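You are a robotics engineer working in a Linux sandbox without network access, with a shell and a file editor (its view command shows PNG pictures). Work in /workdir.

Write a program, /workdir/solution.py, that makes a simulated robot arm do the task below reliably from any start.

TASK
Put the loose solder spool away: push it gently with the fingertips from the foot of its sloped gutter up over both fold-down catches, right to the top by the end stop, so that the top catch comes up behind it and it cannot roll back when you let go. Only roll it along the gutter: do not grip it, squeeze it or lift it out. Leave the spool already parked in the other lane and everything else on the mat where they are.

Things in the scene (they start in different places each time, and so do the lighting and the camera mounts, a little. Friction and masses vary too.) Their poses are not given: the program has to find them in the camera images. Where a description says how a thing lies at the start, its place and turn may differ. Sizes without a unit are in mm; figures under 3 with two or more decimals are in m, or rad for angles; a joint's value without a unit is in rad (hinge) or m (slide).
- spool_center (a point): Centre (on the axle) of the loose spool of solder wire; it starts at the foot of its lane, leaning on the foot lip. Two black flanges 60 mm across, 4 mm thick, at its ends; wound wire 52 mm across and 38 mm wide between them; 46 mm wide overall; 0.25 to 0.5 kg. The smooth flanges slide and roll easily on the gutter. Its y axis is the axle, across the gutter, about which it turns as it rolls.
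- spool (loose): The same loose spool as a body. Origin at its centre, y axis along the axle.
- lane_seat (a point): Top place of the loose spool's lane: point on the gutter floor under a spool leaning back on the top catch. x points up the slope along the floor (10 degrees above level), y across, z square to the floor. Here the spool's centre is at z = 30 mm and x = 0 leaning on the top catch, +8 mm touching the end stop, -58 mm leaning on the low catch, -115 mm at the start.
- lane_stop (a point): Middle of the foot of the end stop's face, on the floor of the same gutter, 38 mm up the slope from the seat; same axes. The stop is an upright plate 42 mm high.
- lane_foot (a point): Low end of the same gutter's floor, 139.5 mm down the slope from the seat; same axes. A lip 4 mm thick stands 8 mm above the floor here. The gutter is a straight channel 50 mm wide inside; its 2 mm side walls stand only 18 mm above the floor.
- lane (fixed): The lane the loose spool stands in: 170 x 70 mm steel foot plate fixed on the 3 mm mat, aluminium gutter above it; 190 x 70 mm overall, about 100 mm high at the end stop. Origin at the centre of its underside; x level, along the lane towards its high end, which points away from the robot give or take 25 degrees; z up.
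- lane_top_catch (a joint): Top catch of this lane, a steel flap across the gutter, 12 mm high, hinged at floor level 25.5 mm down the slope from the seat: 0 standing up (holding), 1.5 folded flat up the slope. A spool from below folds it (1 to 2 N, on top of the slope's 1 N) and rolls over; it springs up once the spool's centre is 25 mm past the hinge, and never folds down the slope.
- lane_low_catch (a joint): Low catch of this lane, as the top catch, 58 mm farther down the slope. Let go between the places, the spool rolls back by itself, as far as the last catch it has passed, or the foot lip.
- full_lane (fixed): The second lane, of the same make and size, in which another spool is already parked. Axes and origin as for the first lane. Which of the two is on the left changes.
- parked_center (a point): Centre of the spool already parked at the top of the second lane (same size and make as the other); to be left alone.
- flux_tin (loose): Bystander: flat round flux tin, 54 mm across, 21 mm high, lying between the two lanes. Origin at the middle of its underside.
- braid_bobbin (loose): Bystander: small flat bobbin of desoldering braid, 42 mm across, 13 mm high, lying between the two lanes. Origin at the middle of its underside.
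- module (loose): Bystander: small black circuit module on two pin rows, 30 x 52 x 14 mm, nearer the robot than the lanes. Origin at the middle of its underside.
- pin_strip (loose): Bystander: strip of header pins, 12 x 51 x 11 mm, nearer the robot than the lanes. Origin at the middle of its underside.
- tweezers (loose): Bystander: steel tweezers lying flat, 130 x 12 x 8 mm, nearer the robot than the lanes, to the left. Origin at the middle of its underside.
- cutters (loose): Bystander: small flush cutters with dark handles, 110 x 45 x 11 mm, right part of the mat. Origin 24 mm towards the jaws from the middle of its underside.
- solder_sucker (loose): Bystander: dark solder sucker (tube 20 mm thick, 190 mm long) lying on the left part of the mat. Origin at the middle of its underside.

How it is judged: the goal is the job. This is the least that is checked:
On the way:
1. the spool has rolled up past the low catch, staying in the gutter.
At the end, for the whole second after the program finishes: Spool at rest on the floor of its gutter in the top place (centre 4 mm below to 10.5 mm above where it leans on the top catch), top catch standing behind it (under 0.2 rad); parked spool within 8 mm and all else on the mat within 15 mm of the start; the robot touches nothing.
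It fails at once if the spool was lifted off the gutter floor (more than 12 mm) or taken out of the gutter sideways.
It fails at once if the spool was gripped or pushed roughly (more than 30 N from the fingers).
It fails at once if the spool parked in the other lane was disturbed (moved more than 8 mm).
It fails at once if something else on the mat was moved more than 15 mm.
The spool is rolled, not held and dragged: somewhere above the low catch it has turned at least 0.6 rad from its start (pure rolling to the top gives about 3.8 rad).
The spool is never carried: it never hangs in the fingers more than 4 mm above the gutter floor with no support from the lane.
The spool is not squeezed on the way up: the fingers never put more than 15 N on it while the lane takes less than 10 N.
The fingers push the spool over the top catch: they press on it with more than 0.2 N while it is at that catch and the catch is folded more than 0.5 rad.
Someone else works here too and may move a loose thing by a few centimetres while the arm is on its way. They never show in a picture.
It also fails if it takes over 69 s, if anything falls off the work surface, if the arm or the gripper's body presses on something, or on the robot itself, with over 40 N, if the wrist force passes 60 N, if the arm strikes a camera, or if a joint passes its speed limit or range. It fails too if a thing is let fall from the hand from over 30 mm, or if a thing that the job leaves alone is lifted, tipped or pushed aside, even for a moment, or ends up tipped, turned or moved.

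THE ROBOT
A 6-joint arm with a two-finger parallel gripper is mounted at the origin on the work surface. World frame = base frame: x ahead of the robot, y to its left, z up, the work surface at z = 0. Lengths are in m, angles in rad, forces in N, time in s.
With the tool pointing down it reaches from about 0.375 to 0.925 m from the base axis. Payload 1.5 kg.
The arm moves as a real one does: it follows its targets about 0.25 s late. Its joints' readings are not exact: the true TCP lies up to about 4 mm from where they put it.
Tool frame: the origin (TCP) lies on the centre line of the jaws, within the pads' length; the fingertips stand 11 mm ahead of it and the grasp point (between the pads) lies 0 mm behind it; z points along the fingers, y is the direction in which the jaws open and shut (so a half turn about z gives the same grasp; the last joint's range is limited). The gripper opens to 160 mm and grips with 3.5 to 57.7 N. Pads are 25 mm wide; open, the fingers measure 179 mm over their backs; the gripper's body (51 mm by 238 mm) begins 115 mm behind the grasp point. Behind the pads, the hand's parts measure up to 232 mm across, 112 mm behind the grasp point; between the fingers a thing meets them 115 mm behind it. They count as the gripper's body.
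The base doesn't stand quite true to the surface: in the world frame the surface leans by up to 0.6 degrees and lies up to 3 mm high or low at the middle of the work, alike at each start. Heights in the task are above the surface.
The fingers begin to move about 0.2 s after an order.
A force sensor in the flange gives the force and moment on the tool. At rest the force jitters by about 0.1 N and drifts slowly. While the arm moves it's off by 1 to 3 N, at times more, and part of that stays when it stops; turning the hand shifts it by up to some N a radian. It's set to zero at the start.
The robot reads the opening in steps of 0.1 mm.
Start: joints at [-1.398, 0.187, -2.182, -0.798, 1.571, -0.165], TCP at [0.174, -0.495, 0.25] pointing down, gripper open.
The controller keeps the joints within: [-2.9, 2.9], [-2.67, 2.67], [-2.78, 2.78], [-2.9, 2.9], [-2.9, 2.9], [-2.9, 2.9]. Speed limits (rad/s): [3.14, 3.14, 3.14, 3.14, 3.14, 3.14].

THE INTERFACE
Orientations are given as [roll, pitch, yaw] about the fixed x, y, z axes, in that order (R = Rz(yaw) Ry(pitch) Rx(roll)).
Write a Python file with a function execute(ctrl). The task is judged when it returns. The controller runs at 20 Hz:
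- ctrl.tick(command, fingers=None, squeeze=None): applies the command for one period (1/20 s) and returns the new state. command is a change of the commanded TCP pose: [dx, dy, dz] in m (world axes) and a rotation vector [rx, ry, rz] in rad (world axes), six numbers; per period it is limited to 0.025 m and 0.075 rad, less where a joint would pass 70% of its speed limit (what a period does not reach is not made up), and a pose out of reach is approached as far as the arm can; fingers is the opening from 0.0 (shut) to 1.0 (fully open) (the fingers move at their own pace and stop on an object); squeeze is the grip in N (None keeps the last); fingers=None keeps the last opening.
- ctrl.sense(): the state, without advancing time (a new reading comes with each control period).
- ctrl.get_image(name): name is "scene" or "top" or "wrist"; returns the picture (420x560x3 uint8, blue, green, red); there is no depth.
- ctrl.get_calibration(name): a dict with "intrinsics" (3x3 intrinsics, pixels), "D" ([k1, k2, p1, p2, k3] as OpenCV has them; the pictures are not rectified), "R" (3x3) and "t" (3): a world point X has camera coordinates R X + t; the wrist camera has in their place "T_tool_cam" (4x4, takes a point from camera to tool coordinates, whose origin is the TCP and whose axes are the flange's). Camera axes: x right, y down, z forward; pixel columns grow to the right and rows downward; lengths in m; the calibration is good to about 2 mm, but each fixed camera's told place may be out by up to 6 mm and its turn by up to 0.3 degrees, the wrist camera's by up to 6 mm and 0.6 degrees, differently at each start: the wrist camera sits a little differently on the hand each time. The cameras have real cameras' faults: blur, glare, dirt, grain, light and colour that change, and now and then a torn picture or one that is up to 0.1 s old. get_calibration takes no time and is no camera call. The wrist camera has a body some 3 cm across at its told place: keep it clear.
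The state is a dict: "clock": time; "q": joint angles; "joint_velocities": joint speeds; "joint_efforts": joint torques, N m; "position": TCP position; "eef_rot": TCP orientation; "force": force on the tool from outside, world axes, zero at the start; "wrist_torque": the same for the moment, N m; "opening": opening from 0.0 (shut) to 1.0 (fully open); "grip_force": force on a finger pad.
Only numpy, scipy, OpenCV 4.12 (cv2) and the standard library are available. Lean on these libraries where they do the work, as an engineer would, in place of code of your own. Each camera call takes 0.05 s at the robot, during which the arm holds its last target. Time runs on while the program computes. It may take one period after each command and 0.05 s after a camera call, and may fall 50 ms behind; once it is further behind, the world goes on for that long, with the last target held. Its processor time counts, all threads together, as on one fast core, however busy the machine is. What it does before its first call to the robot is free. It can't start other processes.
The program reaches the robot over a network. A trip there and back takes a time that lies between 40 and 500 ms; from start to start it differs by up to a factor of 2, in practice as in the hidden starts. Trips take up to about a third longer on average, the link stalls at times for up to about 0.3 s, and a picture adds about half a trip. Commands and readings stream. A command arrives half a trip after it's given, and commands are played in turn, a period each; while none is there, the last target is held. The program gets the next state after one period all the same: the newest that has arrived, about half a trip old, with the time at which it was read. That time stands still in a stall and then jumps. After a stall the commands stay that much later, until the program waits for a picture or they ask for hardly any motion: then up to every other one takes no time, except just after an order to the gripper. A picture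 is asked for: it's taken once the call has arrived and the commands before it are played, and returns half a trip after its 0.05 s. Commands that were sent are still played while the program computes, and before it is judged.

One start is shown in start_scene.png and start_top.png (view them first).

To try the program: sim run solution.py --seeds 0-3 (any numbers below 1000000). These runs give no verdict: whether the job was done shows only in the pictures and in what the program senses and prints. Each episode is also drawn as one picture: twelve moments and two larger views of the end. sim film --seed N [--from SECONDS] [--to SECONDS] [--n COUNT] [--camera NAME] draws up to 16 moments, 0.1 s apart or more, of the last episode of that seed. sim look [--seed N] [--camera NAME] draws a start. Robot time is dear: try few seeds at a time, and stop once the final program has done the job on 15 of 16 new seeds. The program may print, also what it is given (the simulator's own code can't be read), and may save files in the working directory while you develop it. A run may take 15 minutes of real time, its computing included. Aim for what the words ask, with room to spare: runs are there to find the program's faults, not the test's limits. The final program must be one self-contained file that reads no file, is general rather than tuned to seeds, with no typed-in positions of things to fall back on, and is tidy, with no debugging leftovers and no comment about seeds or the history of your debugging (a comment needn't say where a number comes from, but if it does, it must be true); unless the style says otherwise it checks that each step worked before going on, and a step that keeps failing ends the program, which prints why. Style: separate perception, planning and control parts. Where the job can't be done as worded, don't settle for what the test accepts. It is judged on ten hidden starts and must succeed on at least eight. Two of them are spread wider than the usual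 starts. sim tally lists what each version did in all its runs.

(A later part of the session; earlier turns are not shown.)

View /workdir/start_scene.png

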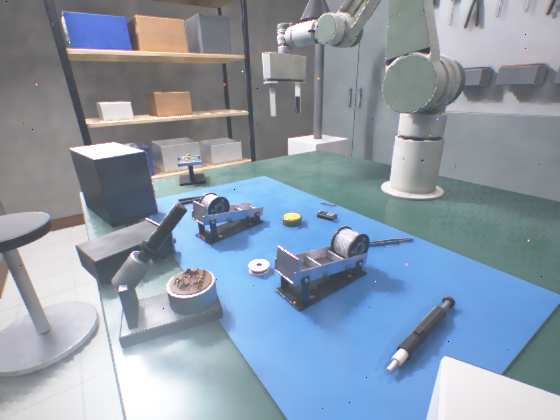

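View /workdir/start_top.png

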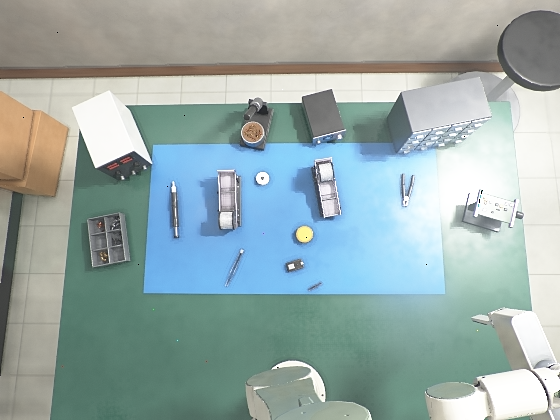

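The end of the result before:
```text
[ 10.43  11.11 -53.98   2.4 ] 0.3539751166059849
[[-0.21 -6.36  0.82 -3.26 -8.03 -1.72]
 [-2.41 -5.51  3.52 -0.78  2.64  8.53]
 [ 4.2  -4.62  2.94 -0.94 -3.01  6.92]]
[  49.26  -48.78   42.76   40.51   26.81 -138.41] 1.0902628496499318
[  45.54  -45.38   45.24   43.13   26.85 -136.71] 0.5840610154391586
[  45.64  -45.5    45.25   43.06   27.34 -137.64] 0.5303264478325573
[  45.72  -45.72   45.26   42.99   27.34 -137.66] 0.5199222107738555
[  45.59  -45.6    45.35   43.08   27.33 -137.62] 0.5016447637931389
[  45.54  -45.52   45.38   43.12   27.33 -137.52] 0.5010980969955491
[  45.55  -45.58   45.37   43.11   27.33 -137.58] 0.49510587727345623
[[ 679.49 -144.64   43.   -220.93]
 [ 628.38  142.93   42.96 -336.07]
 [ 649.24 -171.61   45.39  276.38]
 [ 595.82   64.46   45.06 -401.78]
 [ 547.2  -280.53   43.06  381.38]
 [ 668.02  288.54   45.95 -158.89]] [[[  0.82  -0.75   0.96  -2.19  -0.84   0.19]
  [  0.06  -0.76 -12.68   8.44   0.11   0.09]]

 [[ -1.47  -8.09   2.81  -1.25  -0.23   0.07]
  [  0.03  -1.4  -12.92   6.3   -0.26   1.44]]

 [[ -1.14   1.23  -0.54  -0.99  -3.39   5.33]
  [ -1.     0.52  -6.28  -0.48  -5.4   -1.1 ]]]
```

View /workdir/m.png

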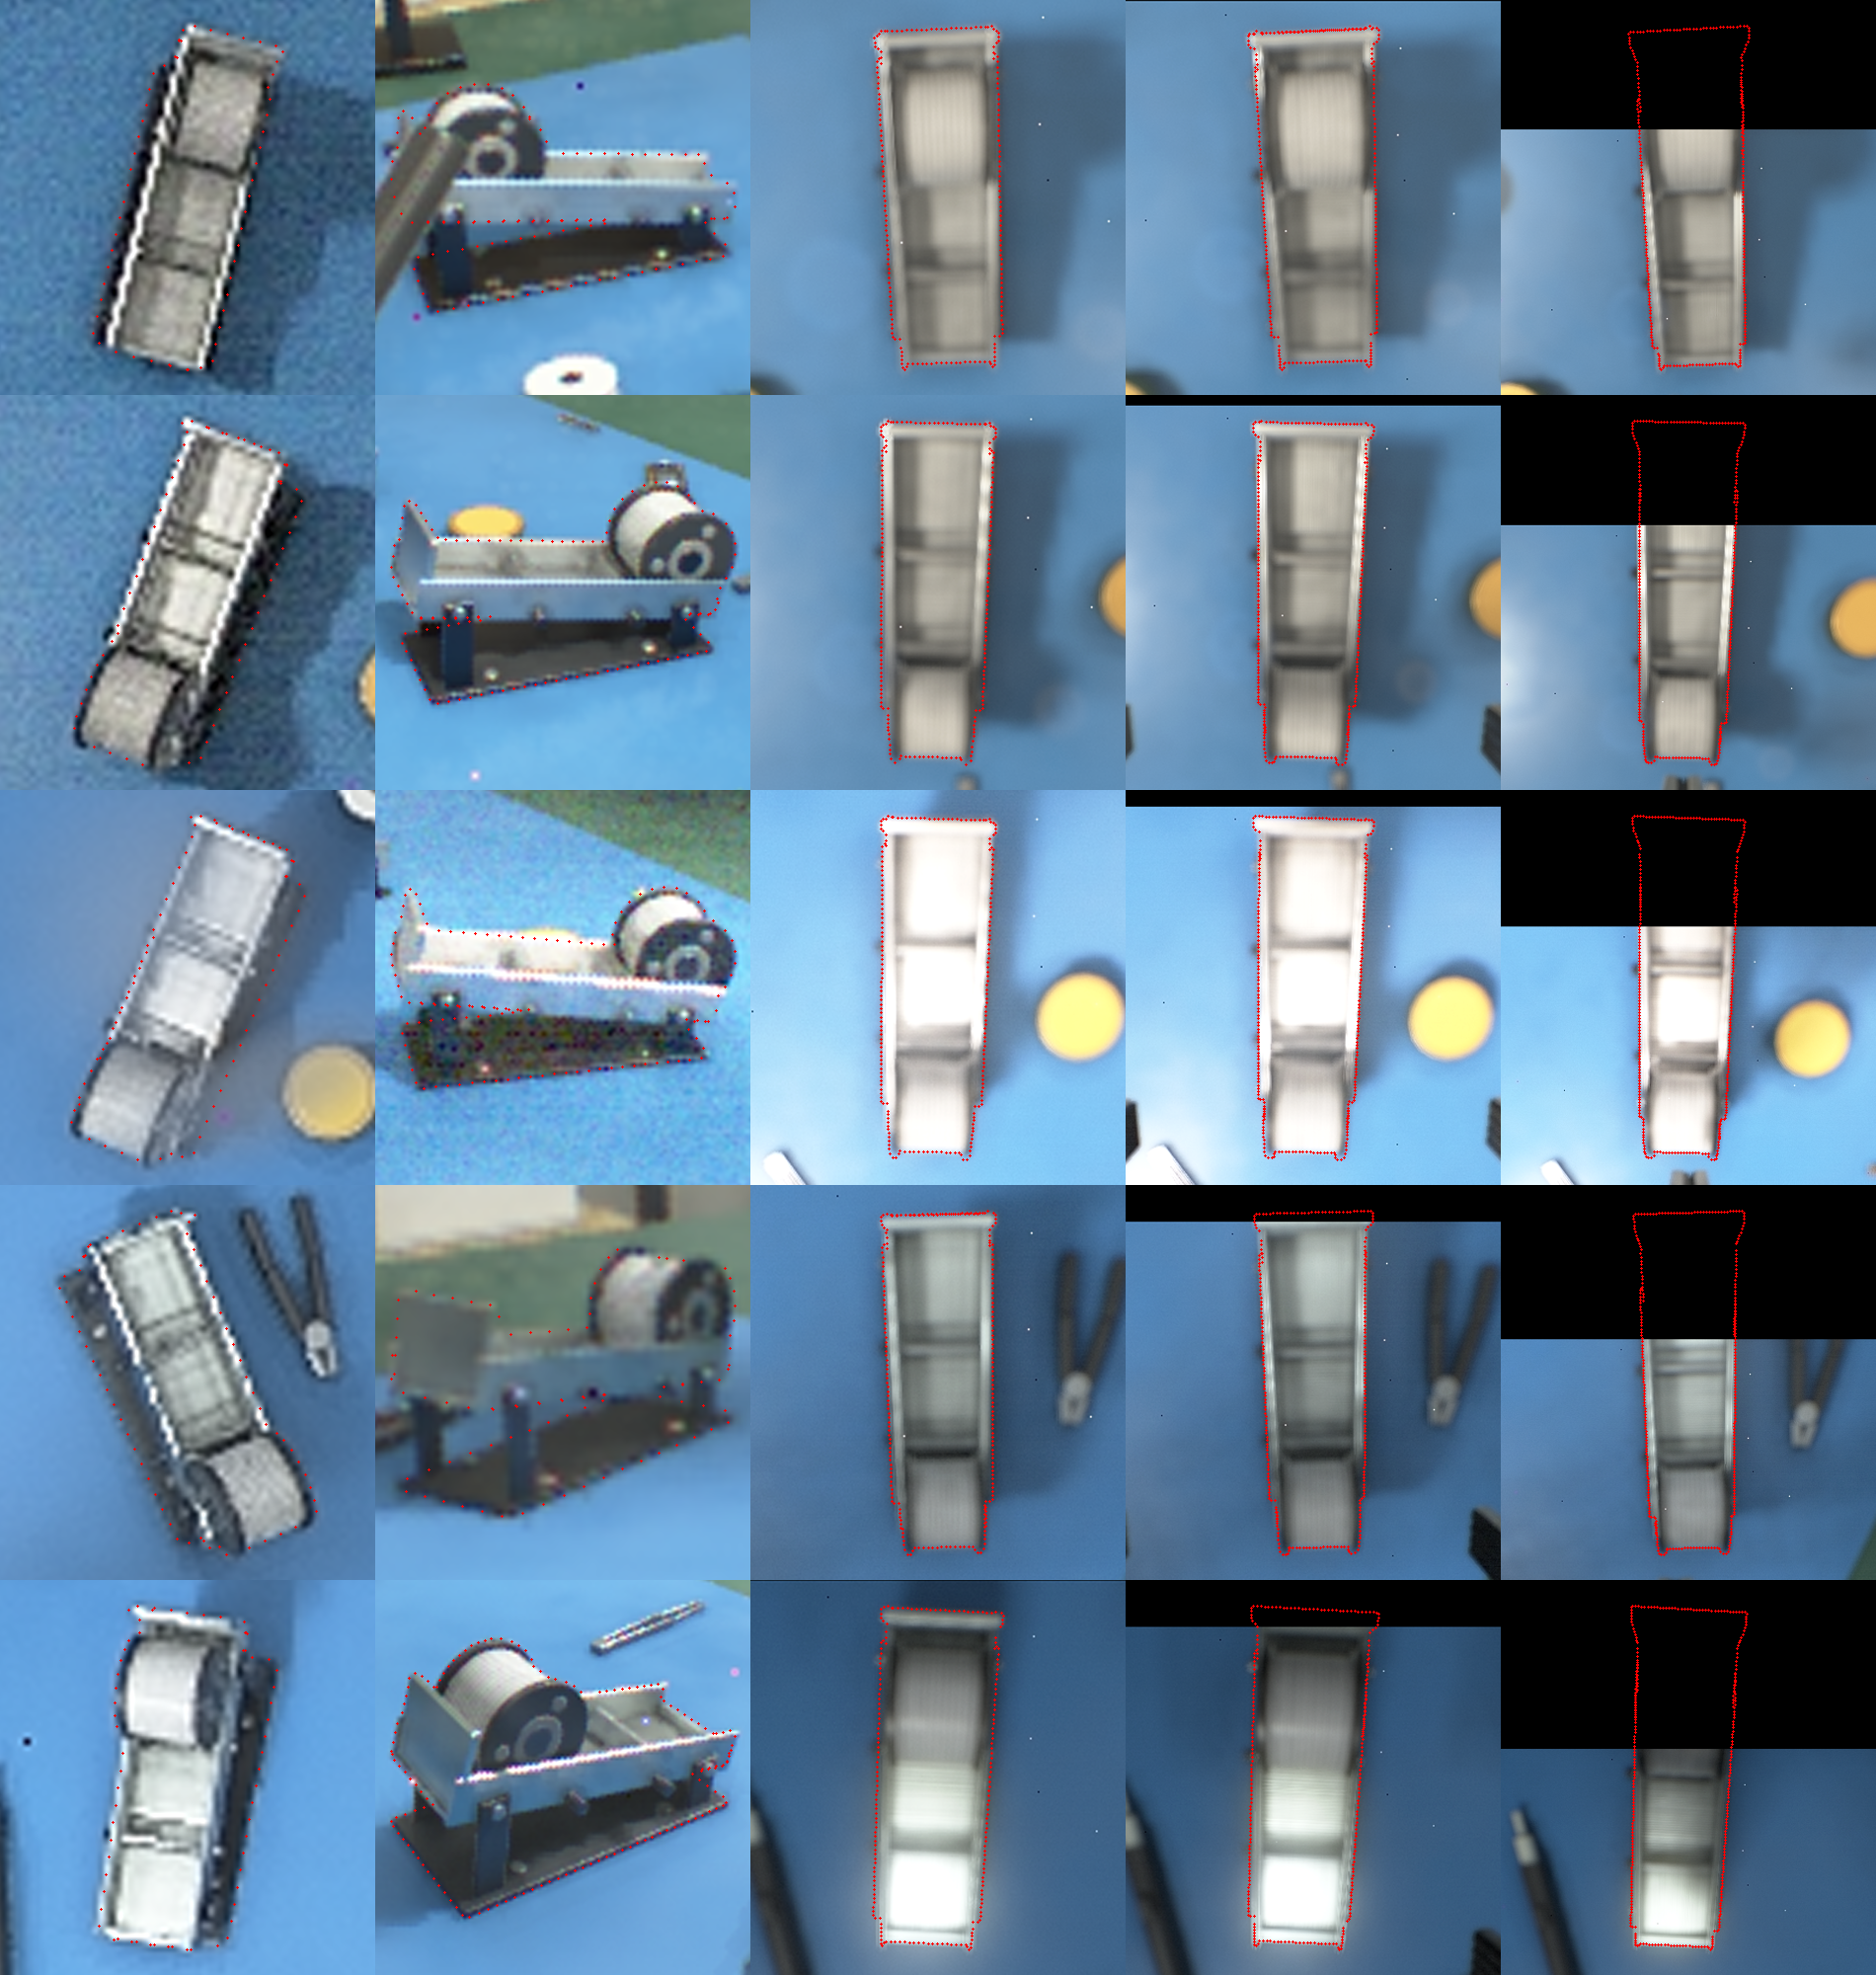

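```bash
cd /workdir; mkdir -p looks; for s in $(seq 100 159); do p=$(sim look --seed $s --camera top | awk '{print $2}'); mv $p looks/$s.png; done; ls looks | wc -l
cat > solution.py <<'E'
"""Roll the loose solder spool up its gutter, over both catches, into the top place.

The top camera finds the two lanes and tells which spool lies low.  The wrist camera,
its mount corrected from the finger pads it sees, measures that lane closely.  The shut
fingertips then push the spool up the slope under a force guard, and the wrist camera
checks that it stayed at the top.

Lengths are in m.  The lane frame has its origin at the seat, x up the slope and z
square to the gutter floor.  Poses are 4x4 matrices.
"""
import itertools
from dataclasses import dataclass, replace

import cv2
import numpy as np
from scipy.ndimage import gaussian_filter1d
from scipy.optimize import least_squares
from scipy.spatial.transform import Rotation


class StepFailed(Exception):
    """A step did not work; the message says why."""


# ---------------------------------------------------------------- geometry

SLOPE = np.radians(10)
SEAT_HEIGHT = 0.0485                    # above the work surface
FLANGE_RADIUS, WIRE_RADIUS = 0.030, 0.026
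PLACES = {"foot": -0.115, "low": -0.058, "top": 0.0}    # where a spool can rest
MAX_OPENING = 0.160
TIP_AHEAD = 0.011                       # fingertips ahead of the TCP
TIP_HALF_WIDTH = 0.011


def pose(rotation=None, position=(0, 0, 0)):
    matrix = np.eye(4)
    if rotation is not None:
        matrix[:3, :3] = rotation.as_matrix()
    matrix[:3, 3] = position
    return matrix


def rotation_of(matrix):
    return Rotation.from_matrix(matrix[:3, :3])


def transform(matrix, points):
    return np.asarray(points) @ matrix[:3, :3].T + matrix[:3, 3]


def box(xs, ys, zs):
    return np.array(list(itertools.product(xs, ys, zs)))


def spool_ring(along, radius, ys, angles):
    """Points round the axle of a spool at `along`; angle 0 is straight above the axle."""
    return np.array([[along + radius * np.sin(a), y, FLANGE_RADIUS + radius * np.cos(a)]
                     for a in angles for y in ys])


def lane_shape(along):
    """The convex parts of a lane whose spool is at `along`, in the lane frame."""
    turn = np.linspace(0, 2 * np.pi, 24, endpoint=False)
    foot_plate = box((-0.1305, 0.0395), (-0.035, 0.035), (0.003 - SEAT_HEIGHT, 0.006 - SEAT_HEIGHT))
    return [
        box((-0.1395, 0.045), (0.025, 0.027), (-0.003, 0.018)),         # side walls
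        box((-0.1395, 0.045), (-0.027, -0.025), (-0.003, 0.018)),
        box((-0.1395, 0.045), (-0.026, 0.026), (-0.003, 0.0)),          # floor
        box((-0.1395, -0.1355), (-0.026, 0.026), (0.0, 0.008)),         # foot lip
        box((0.038, 0.042), (-0.027, 0.027), (0.0, 0.042)),             # end stop
        spool_ring(along, FLANGE_RADIUS, (0.019, 0.023), turn),
        spool_ring(along, FLANGE_RADIUS, (-0.023, -0.019), turn),
        spool_ring(along, WIRE_RADIUS, (-0.019, 0.019), turn),
        Rotation.from_euler("y", SLOPE).apply(foot_plate),
    ]


def pad_shapes(opening):
    """The two black finger pads, in the tool frame."""
    inner = opening * MAX_OPENING / 2
    return [np.vstack([box((-half, half), (side * inner, side * (inner + 0.0024)), (z,))
                       for half, z in ((0.0104, TIP_AHEAD), (0.0111, -0.054))])
            for side in (1, -1)]


@dataclass(frozen=True)
class Lane:
    """A lane's seat and heading in the world, and the place where its spool rests."""
    x: float
    y: float
    z: float
    yaw: float
    place: str = "foot"

    @property
    def level_frame(self):
        return pose(Rotation.from_euler("z", self.yaw), (self.x, self.y, self.z))

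    @property
    def frame(self):
        return self.level_frame @ pose(Rotation.from_euler("y", -SLOPE))


# -------------------------------------------------------------- perception

@dataclass
class View:
    """A picture, with its camera's calibration and pose."""
    image: np.ndarray
    calibration: dict
    camera: np.ndarray

    def project(self, points, frame=np.eye(4)):
        local = transform(np.linalg.inv(self.camera) @ frame, points)
        return cv2.projectPoints(local, np.zeros(3), np.zeros(3), self.calibration["intrinsics"],
                                 self.calibration["D"])[0][:, 0]

    @property
    def blueness(self):
        return self.image[..., 0] - self.image[..., 2]

    @property
    def log_brightness(self):
        return np.log(self.image.max(axis=2) + 60)


def sample(channel, pixels):
    """Values of an image at an (n, m, 2) grid of pixel positions."""
    return cv2.remap(channel, pixels.astype(np.float32), None, cv2.INTER_LINEAR,
                     borderMode=cv2.BORDER_REPLICATE)


def outline(view, parts, frame, spacing=3.0):
    """3D points on the silhouette of convex parts, and their outward normals in the picture."""
    points, normals, owners, hulls = [], [], [], []
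    for index, part in enumerate(parts):
        pixels = view.project(part, frame)
        corners = cv2.convexHull(pixels.astype(np.float32), returnPoints=False)[:, 0]
        hulls.append(pixels[corners].astype(np.float32))
        for a, b in zip(corners, np.roll(corners, -1)):
            edge = pixels[b] - pixels[a]
            length = np.linalg.norm(edge)
            count = round(length / spacing)
            for share in (np.arange(count) + 0.5) / max(count, 1):
                points.append(part[a] + share * (part[b] - part[a]))
                normals.append((edge[1] / length, -edge[0] / length))
                owners.append(index)
    points, normals = np.array(points), np.array(normals)
    beside = view.project(points, frame) + 0.5 * normals
    free = [all(cv2.pointPolygonTest(hull, tuple(pixel), False) < 0
                for index, hull in enumerate(hulls) if index != owner)
            for pixel, owner in zip(beside, owners)]
    return points[free], normals[free]


def match_edges(view, channel, parts, frame, reach):
    """Pair silhouette points with the steepest outward rise of `channel` within `reach` pixels.

    Returns the points, their normals, the matched pixels and the share that found an edge.
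    """
    points, normals = outline(view, parts, frame)
    pixels = view.project(points, frame)
    steps = np.arange(-reach - 2, reach + 2.1, 0.5)
    profiles = sample(channel, pixels[:, None] + steps[:, None] * normals[:, None])
    rise = gaussian_filter1d(profiles, 2, axis=1, order=1)[:, 4:-4]
    best = rise.argmax(axis=1)
    peak = best.clip(1, rise.shape[1] - 2)
    before, at, after = (rise[np.arange(len(peak)), peak + k] for k in (-1, 0, 1))
    offset = steps[4 + peak] + 0.25 * (before - after) / np.minimum(before - 2 * at + after, -1e-9)
    in_picture = np.all((pixels > 3) & (pixels < np.array(channel.shape[::-1]) - 4), axis=1)
    found = (best == peak) & (at > max(0.3 * np.median(at), 0)) & in_picture
    return points[found], normals[found], (pixels + offset[:, None] * normals)[found], found.mean()


def fit_outline(views, channels, parts, frame_of, start, spread, reaches):
    """Fit the parameters of `frame_of` so that the parts' silhouette lies on the pictures' edges.

    `spread` is how far each parameter is expected to be from `start`.  Blur makes a
    silhouette grow or shrink a little, so that growth is fitted too.  Returns the
    parameters and the share of the silhouette that lies on an edge.
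    """
    spread = np.append(spread, 0.7)
    start = np.append(start, 0.0)

    def misses(values, matches):
        frame = frame_of(values[:-1])
        return np.concatenate([np.sum((view.project(points, frame) - pixels) * normals, axis=1)
                               for view, (points, normals, pixels, _) in zip(views, matches)]) + values[-1]

    def residuals(values, matches):
        miss = misses(values, matches)
        return np.append(np.sign(miss) * np.sqrt(np.log1p(miss ** 2)), 2 * (values - start) / spread)

    values = start
    for reach in reaches:
        matches = [match_edges(view, channel, parts, frame_of(values[:-1]), reach)
                   for view, channel in zip(views, channels)]
        if min(len(match[0]) for match in matches) < 10:
            return values[:-1], 0.0
        values = least_squares(residuals, values, args=(matches,), x_scale=spread, max_nfev=8).x
    found = np.mean([match[3] for match in matches])
    return values[:-1], found * np.mean(np.abs(misses(values, matches)) < 1.5)


def fit_lane(views, lane, spread, reaches):
    values, support = fit_outline(views, [view.blueness for view in views], lane_shape(PLACES[lane.place]),
                                  lambda v: Lane(*v).frame, (lane.x, lane.y, lane.z, lane.yaw), spread, reaches)
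    return Lane(*values, lane.place), support


def spool_evidence(view, lane):
    """For each resting place, how much darker both flange rims are than the wire between them."""
    brightness = np.log(view.image.mean(axis=2) + 10)
    eye = transform(np.linalg.inv(lane.frame), view.camera[:3, 3])
    evidence = {}
    for place, along in PLACES.items():
        arc = np.arctan2(eye[0] - along, eye[2] - FLANGE_RADIUS) + np.linspace(-0.9, 0.9, 13)

        def shade(radius, ys):
            pixels = view.project(spool_ring(along, radius, ys, arc), lane.frame)
            return sample(brightness, pixels.reshape(len(arc), len(ys), 2))

        wire = np.median(shade(WIRE_RADIUS, np.linspace(-0.01, 0.01, 5)), axis=1)
        rims = [shade(FLANGE_RADIUS, side * np.linspace(0.019, 0.023, 3)).min(axis=1) for side in (1, -1)]
        evidence[place] = float(min(np.percentile(wire - rim, 30) for rim in rims))
    return evidence


def lane_candidates(view, count=4):
    """Lane-sized patches that are not blue amid the blue mat, the clearest first."""
    cell = 0.003
    xs, ys = np.meshgrid(np.arange(0.3, 0.95, cell), np.arange(-0.6, 0.6, cell), indexing="ij")
    grid = np.stack([xs, ys, np.full_like(xs, SEAT_HEIGHT)], axis=-1)
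    plan = sample(cv2.GaussianBlur(view.image, (0, 0), 0.8),
                  view.project(grid.reshape(-1, 3)).reshape(*xs.shape, 2))
    blue = (plan[..., 0] - plan[..., 2]) / (plan[..., 0] + plan[..., 2] + 20)
    blue = np.clip(blue / np.percentile(blue, 80), 0, 0.8)
    dx, dy = np.mgrid[-42:43, -42:43] * cell
    yaws = np.radians(np.arange(-48, 49, 3))
    scores = []
    for yaw in yaws:
        along, across = abs(dx * np.cos(yaw) + dy * np.sin(yaw)), abs(dy * np.cos(yaw) - dx * np.sin(yaw))
        body = (along < 0.09) & (across < 0.028)
        border = (along < 0.11) & (across < 0.055) & ((along > 0.095) | (across > 0.036))
        inside, around = (cv2.filter2D(blue, -1, mask / mask.sum()) for mask in (body, border))
        scores.append((around - inside) / (around + 0.3))
    scores = np.array(scores)
    lanes = []
    for _ in range(count):
        k, i, j = np.unravel_index(scores.argmax(), scores.shape)
        x, y, yaw = xs[i, j], ys[i, j], yaws[k]
        lanes.append((scores[k, i, j], Lane(x + 0.048 * np.cos(yaw), y + 0.048 * np.sin(yaw), SEAT_HEIGHT, yaw)))
        scores[:, np.hypot(xs - x, ys - y) < 0.1] = -1
    return lanes
E
cat > t1.py <<'E'
from solution import *
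import pickle,glob,time
D=pickle.load(open(sorted(glob.glob('data/d*.pkl'))[0],'rb'));c=D['cal']['top']
cam=np.linalg.inv(pose(Rotation.from_matrix(c['R']),c['t']))
tiles=[]
for f in sorted(glob.glob('looks/*.png')):
    im=cv2.imread(f);v=View(im.astype(np.float32),c,cam);t=time.time()
    L=lane_candidates(v);s=f[6:9]+' '+' '.join('%.2f'%a for a,_ in L);ev=[]
    for a,l in L[:2]:
        l,sup=fit_lane([v],l,(.01,.01,.002,.06),(4,3,2));e=spool_evidence(v,l);ev.append((e['foot']-e['top'],l))
        s+=' | %.2f %.2f %4.0f sup %.2f '%(l.x,l.y,np.degrees(l.yaw),sup)+' '.join('%5.2f'%x for x in e.values())
    print(s,' margin %.2f'%abs(ev[0][0]-ev[1][0]),'%.2f'%(time.time()-t))
    l=max(ev,key=lambda e:e[0])[1]
    cv2.circle(im,tuple(v.project(np.array([[-.115,0,.03]]),l.frame)[0].round().astype(int)),2,(0,0,255),-1)
    tiles.append(im[125:275,130:440])
cv2.imwrite('m.png',np.vstack([np.hstack(tiles[i:i+6]) for i in range(0,60,6)]))
E
python3 t1.py
```

View /workdir/m.png

```text
60
100 0.71 0.71 0.50 0.49 | 0.61 -0.17   26 sup 0.93  0.19  0.18  0.49 | 0.53 0.16  -19 sup 0.95  0.92 -0.00 -0.00  margin 1.22 0.38
101 0.69 0.67 0.44 0.44 | 0.73 0.20   -8 sup 0.94  0.23  0.15  0.80 | 0.68 -0.27    3 sup 0.86  0.72 -0.00 -0.00  margin 1.29 0.38
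102 0.64 0.57 0.39 0.33 | 0.67 0.08   -7 sup 1.00  0.85  0.39  0.39 | 0.67 -0.24  -10 sup 1.00  0.03  0.01  0.67  margin 1.10 0.37
103 0.69 0.66 0.42 0.40 | 0.69 0.28    4 sup 0.94 -0.00 -0.02  0.79 | 0.65 -0.30   17 sup 0.89  0.84  0.04 -0.01  margin 1.64 0.37
104 0.71 0.70 0.48 0.46 | 0.62 0.14  -16 sup 1.00  1.25  0.22  0.13 | 0.73 -0.22  -11 sup 1.00  0.02  0.02  1.05  margin 2.15 0.38
105 0.68 0.67 0.47 0.46 | 0.66 -0.30   -1 sup 0.98  0.06  0.02  0.49 | 0.65 0.09    1 sup 1.00  0.56  0.05  0.09  margin 0.90 0.38
106 0.71 0.69 0.50 0.44 | 0.63 -0.21   -0 sup 0.98  1.05  0.31  0.32 | 0.71 0.25    7 sup 1.00  0.00  0.01  0.96  margin 1.69 0.39
107 0.72 0.68 0.43 0.41 | 0.68 0.12   13 sup 0.98  0.82  0.13  0.13 | 0.71 -0.26    5 sup 1.00 -0.01 -0.03  0.39  margin 1.09 0.38
108 0.71 0.66 0.41 0.40 | 0.58 0.13   -7 sup 0.97  0.73 -0.00 -0.02 | 0.58 -0.25   27 sup 0.88  0.02 -0.01  0.17  margin 0.90 0.39
109 0.71 0.66 0.44 0.38 | 0.57 0.29   22 sup 0.98  0.00 -0.01  0.83 | 0.56 -0.33  -10 sup 0.92  0.66  0.00  0.00  margin 1.49 0.38
110 0.71 0.69 0.46 0.43 | 0.61 0.20   10 sup 1.00  0.30  0.18  0.83 | 0.60 -0.17    0 sup 1.00  0.95  0.05  0.06  margin 1.42 0.37
111 0.72 0.70 0.51 0.49 | 0.56 0.04    9 sup 0.98  0.92  0.13  0.17 | 0.69 -0.16   13 sup 0.98 -0.05 -0.02  0.90  margin 1.70 0.38
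112 0.68 0.64 0.35 0.35 | 0.72 -0.30   -4 sup 0.98  0.09 -0.06  0.47 | 0.68 0.21  -22 sup 1.00  0.87 -0.23 -0.16  margin 1.41 0.39
113 0.71 0.71 0.38 0.38 | 0.56 -0.18  -20 sup 1.00  0.01  0.06  0.69 | 0.54 0.16    7 sup 1.00  0.78  0.06  0.00  margin 1.46 0.37
114 0.70 0.68 0.49 0.47 | 0.70 0.21   23 sup 1.00  0.16  0.17  0.46 | 0.67 -0.27    8 sup 0.97  0.89  0.13  0.03  margin 1.16 0.37
115 0.69 0.62 0.37 0.37 | 0.68 -0.14   17 sup 0.90  0.58  0.01 -0.00 | 0.73 0.23   -7 sup 0.89  0.01  0.01  0.46  margin 1.04 0.38
116 0.62 0.60 0.42 0.31 | 0.70 -0.21  -17 sup 0.99  0.13  0.20  0.49 | 0.53 0.29   26 sup 0.95  0.24  0.00  0.00  margin 0.60 0.36
117 0.70 0.61 0.41 0.39 | 0.67 0.10   -5 sup 0.98  0.95  0.46  0.11 | 0.70 -0.29    4 sup 0.88 -0.01 -0.13  0.05  margin 0.90 0.37
118 0.71 0.71 0.48 0.44 | 0.62 -0.25  -12 sup 1.00  0.69  0.20  0.13 | 0.74 0.11   18 sup 0.97  0.21  0.16  0.33  margin 0.67 0.37
119 0.71 0.69 0.44 0.40 | 0.67 -0.15  -18 sup 0.98  0.01  0.00  0.55 | 0.64 0.18  -14 sup 0.97  0.78  0.04  0.02  margin 1.30 0.36
120 0.70 0.67 0.39 0.38 | 0.62 0.25   10 sup 1.00  0.96  0.04 -0.02 | 0.68 -0.26  -12 sup 1.00  0.00  0.00  0.92  margin 1.90 0.37
121 0.72 0.71 0.39 0.38 | 0.58 -0.13   -4 sup 1.00  0.22 -0.01  0.74 | 0.55 0.17    6 sup 0.97  0.84 -0.02  0.06  margin 1.31 0.37
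122 0.71 0.63 0.41 0.40 | 0.71 -0.16  -34 sup 1.00  0.10  0.11  0.91 | 0.66 0.20  -10 sup 0.97  0.75 -0.07 -0.02  margin 1.57 0.37
123 0.63 0.54 0.33 0.33 | 0.64 0.11   -8 sup 1.00  0.05  0.07  0.90 | 0.63 -0.18  -15 sup 1.00  0.39  0.27  0.17  margin 1.08 0.38
124 0.71 0.70 0.48 0.41 | 0.67 0.22   26 sup 1.00  0.31  0.30  0.35 | 0.64 -0.18   12 sup 0.92  0.75  0.00 -0.00  margin 0.80 0.37
125 0.67 0.47 0.44 0.44 | 0.65 -0.11   13 sup 1.00  0.25  0.15  0.36 | 0.53 0.20  -11 sup 0.86  0.24 -0.00  0.01  margin 0.34 0.37
126 0.69 0.68 0.35 0.33 | 0.55 0.31   26 sup 1.00  0.90  0.11  0.02 | 0.64 -0.24    4 sup 1.00  0.04 -0.01  0.48  margin 1.31 0.37
127 0.71 0.67 0.39 0.38 | 0.56 0.26   21 sup 1.00  0.79  0.19  0.07 | 0.65 -0.29   -6 sup 1.00  0.04 -0.04  0.61  margin 1.29 0.37
128 0.66 0.64 0.38 0.37 | 0.67 -0.16   -4 sup 1.00  0.83  0.01  0.01 | 0.71 0.17   -5 sup 1.00  0.02  0.03  0.88  margin 1.68 0.37
129 0.65 0.65 0.37 0.33 | 0.54 0.21   18 sup 0.95  0.22  0.15  0.79 | 0.61 -0.08   20 sup 0.95  0.74 -0.09 -0.02  margin 1.32 0.38
130 0.71 0.68 0.46 0.42 | 0.52 -0.20   -5 sup 0.95  1.01  0.29  0.33 | 0.67 0.19   -5 sup 1.00 -0.10 -0.22  0.95  margin 1.73 0.38
131 0.70 0.70 0.37 0.37 | 0.67 0.03  -15 sup 1.00  0.76  0.28  0.26 | 0.67 -0.11   -2 sup 1.00  0.01  0.02  0.43  margin 0.92 0.38
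132 0.71 0.71 0.41 0.39 | 0.59 -0.11   20 sup 0.95  0.93  0.14  0.14 | 0.55 0.13   23 sup 0.92  0.14  0.14  0.84  margin 1.49 0.38
133 0.67 0.67 0.41 0.38 | 0.63 -0.13   44 sup 0.91  0.20  0.01  0.33 | 0.55 0.24    6 sup 0.98  0.92 -0.14 -0.44  margin 1.49 0.38
134 0.70 0.70 0.39 0.39 | 0.68 0.20   30 sup 0.97  0.19  0.16  0.94 | 0.69 -0.04   14 sup 0.99  0.78  0.02 -0.03  margin 1.56 0.38
135 0.71 0.71 0.43 0.41 | 0.69 -0.14   -5 sup 1.00  0.28  0.34  0.81 | 0.61 0.18   25 sup 0.98  0.82  0.07  0.10  margin 1.25 0.37
136 0.70 0.69 0.39 0.37 | 0.64 0.14   -4 sup 1.00  0.82 -0.00  0.01 | 0.72 -0.24  -31 sup 0.94  0.18  0.20  0.80  margin 1.43 0.38
137 0.71 0.70 0.39 0.38 | 0.65 -0.33  -33 sup 1.00  0.27  0.09  0.85 | 0.66 0.17    9 sup 1.00  0.76  0.06  0.09  margin 1.25 0.37
138 0.68 0.65 0.40 0.38 | 0.70 -0.26  -12 sup 1.00  0.32  0.25  0.83 | 0.62 0.29   24 sup 0.99  0.86  0.12  0.15  margin 1.23 0.38
139 0.69 0.67 0.51 0.49 | 0.60 0.26  -19 sup 1.00  0.95 -0.09 -0.04 | 0.71 -0.25  -30 sup 0.97  0.16  0.14  0.37  margin 1.20 0.38
140 0.71 0.65 0.47 0.36 | 0.59 -0.06  -21 sup 0.97  0.14  0.19  0.96 | 0.57 0.31  -11 sup 0.91  1.02 -0.10 -0.07  margin 1.90 0.38
141 0.71 0.69 0.44 0.44 | 0.59 -0.24  -15 sup 1.00  0.59  0.22  0.27 | 0.71 0.06  -31 sup 0.93  0.01 -0.00  1.01  margin 1.32 0.38
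142 0.71 0.68 0.43 0.41 | 0.56 -0.11   23 sup 0.95  0.80  0.34  0.36 | 0.54 0.23    7 sup 0.93 -0.00 -0.01  1.07  margin 1.52 0.38
143 0.72 0.71 0.44 0.43 | 0.61 -0.08  -23 sup 0.92  0.28  0.21  1.02 | 0.61 0.18   11 sup 1.00  0.80  0.44  0.33  margin 1.22 0.39
144 0.69 0.67 0.44 0.43 | 0.58 -0.34  -19 sup 0.98  0.87 -0.01 -0.01 | 0.69 0.20    1 sup 1.00  0.03 -0.03  0.53  margin 1.39 0.39
145 0.71 0.69 0.46 0.45 | 0.60 -0.05   30 sup 0.91  0.15  0.15  0.81 | 0.54 0.25  -12 sup 0.95  0.84 -0.04 -0.05  margin 1.54 0.39
146 0.70 0.68 0.37 0.37 | 0.68 -0.24  -12 sup 1.00  0.27  0.10  0.82 | 0.58 0.29   -5 sup 0.95  0.96 -0.06 -0.02  margin 1.53 0.38
147 0.71 0.69 0.45 0.43 | 0.61 0.15   -2 sup 1.00  0.39  0.25  0.85 | 0.56 -0.20    3 sup 0.95  0.96  0.02  0.02  margin 1.39 0.38
148 0.70 0.68 0.43 0.39 | 0.71 0.10   -4 sup 0.97  0.36  0.17  0.67 | 0.58 -0.18   10 sup 0.95  0.89 -0.06 -0.03  margin 1.23 0.39
149 0.72 0.58 0.42 0.40 | 0.64 0.11   12 sup 1.00  0.72  0.19  0.16 | 0.64 -0.30   26 sup 0.73 -0.06 -0.48 -0.02  margin 0.60 0.38
150 0.69 0.66 0.38 0.36 | 0.67 0.20   -7 sup 0.95  0.66 -0.06  0.00 | 0.67 -0.25   -9 sup 0.97  0.01 -0.00  0.50  margin 1.15 0.38
151 0.70 0.67 0.45 0.42 | 0.64 -0.13    7 sup 1.00  0.61  0.31  0.23 | 0.60 0.13   14 sup 0.98  0.15  0.09  0.66  margin 0.89 0.39
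152 0.71 0.65 0.47 0.42 | 0.69 0.25   24 sup 1.00  0.48  0.28  0.77 | 0.68 -0.22    3 sup 1.00  0.73 -0.05 -0.05  margin 1.07 0.39
153 0.69 0.49 0.40 0.33 | 0.71 -0.16  -15 sup 1.00  0.15  0.11  0.85 | 0.56 0.26   18 sup 1.00  0.44  0.02  0.01  margin 1.13 0.38
154 0.70 0.68 0.35 0.35 | 0.59 0.14  -14 sup 0.96  0.90  0.27  0.30 | 0.60 -0.09   28 sup 0.98  0.00  0.00  0.88  margin 1.47 0.39
155 0.66 0.66 0.37 0.33 | 0.55 -0.08   39 sup 0.93  0.00 -0.06  0.95 | 0.59 0.29    8 sup 1.00  0.93  0.04  0.01  margin 1.87 0.38
156 0.71 0.71 0.50 0.45 | 0.61 0.24   42 sup 0.98  0.18  0.26  0.71 | 0.66 -0.08  -18 sup 0.98  0.66  0.19  0.26  margin 0.92 0.38
157 0.71 0.70 0.38 0.37 | 0.60 -0.22  -15 sup 1.00  0.82  0.28  0.24 | 0.67 0.20   26 sup 0.98  0.16  0.12  0.90  margin 1.32 0.38
158 0.71 0.63 0.42 0.38 | 0.57 -0.01    6 sup 0.93  0.62  0.28  0.28 | 0.64 0.30   20 sup 0.99  0.03  0.02  0.41  margin 0.71 0.38
159 0.71 0.70 0.44 0.40 | 0.53 0.17    8 sup 0.92  0.30  0.01  0.79 | 0.56 -0.27  -10 sup 1.00  0.82 -0.02 -0.05  margin 1.37 0.38
```

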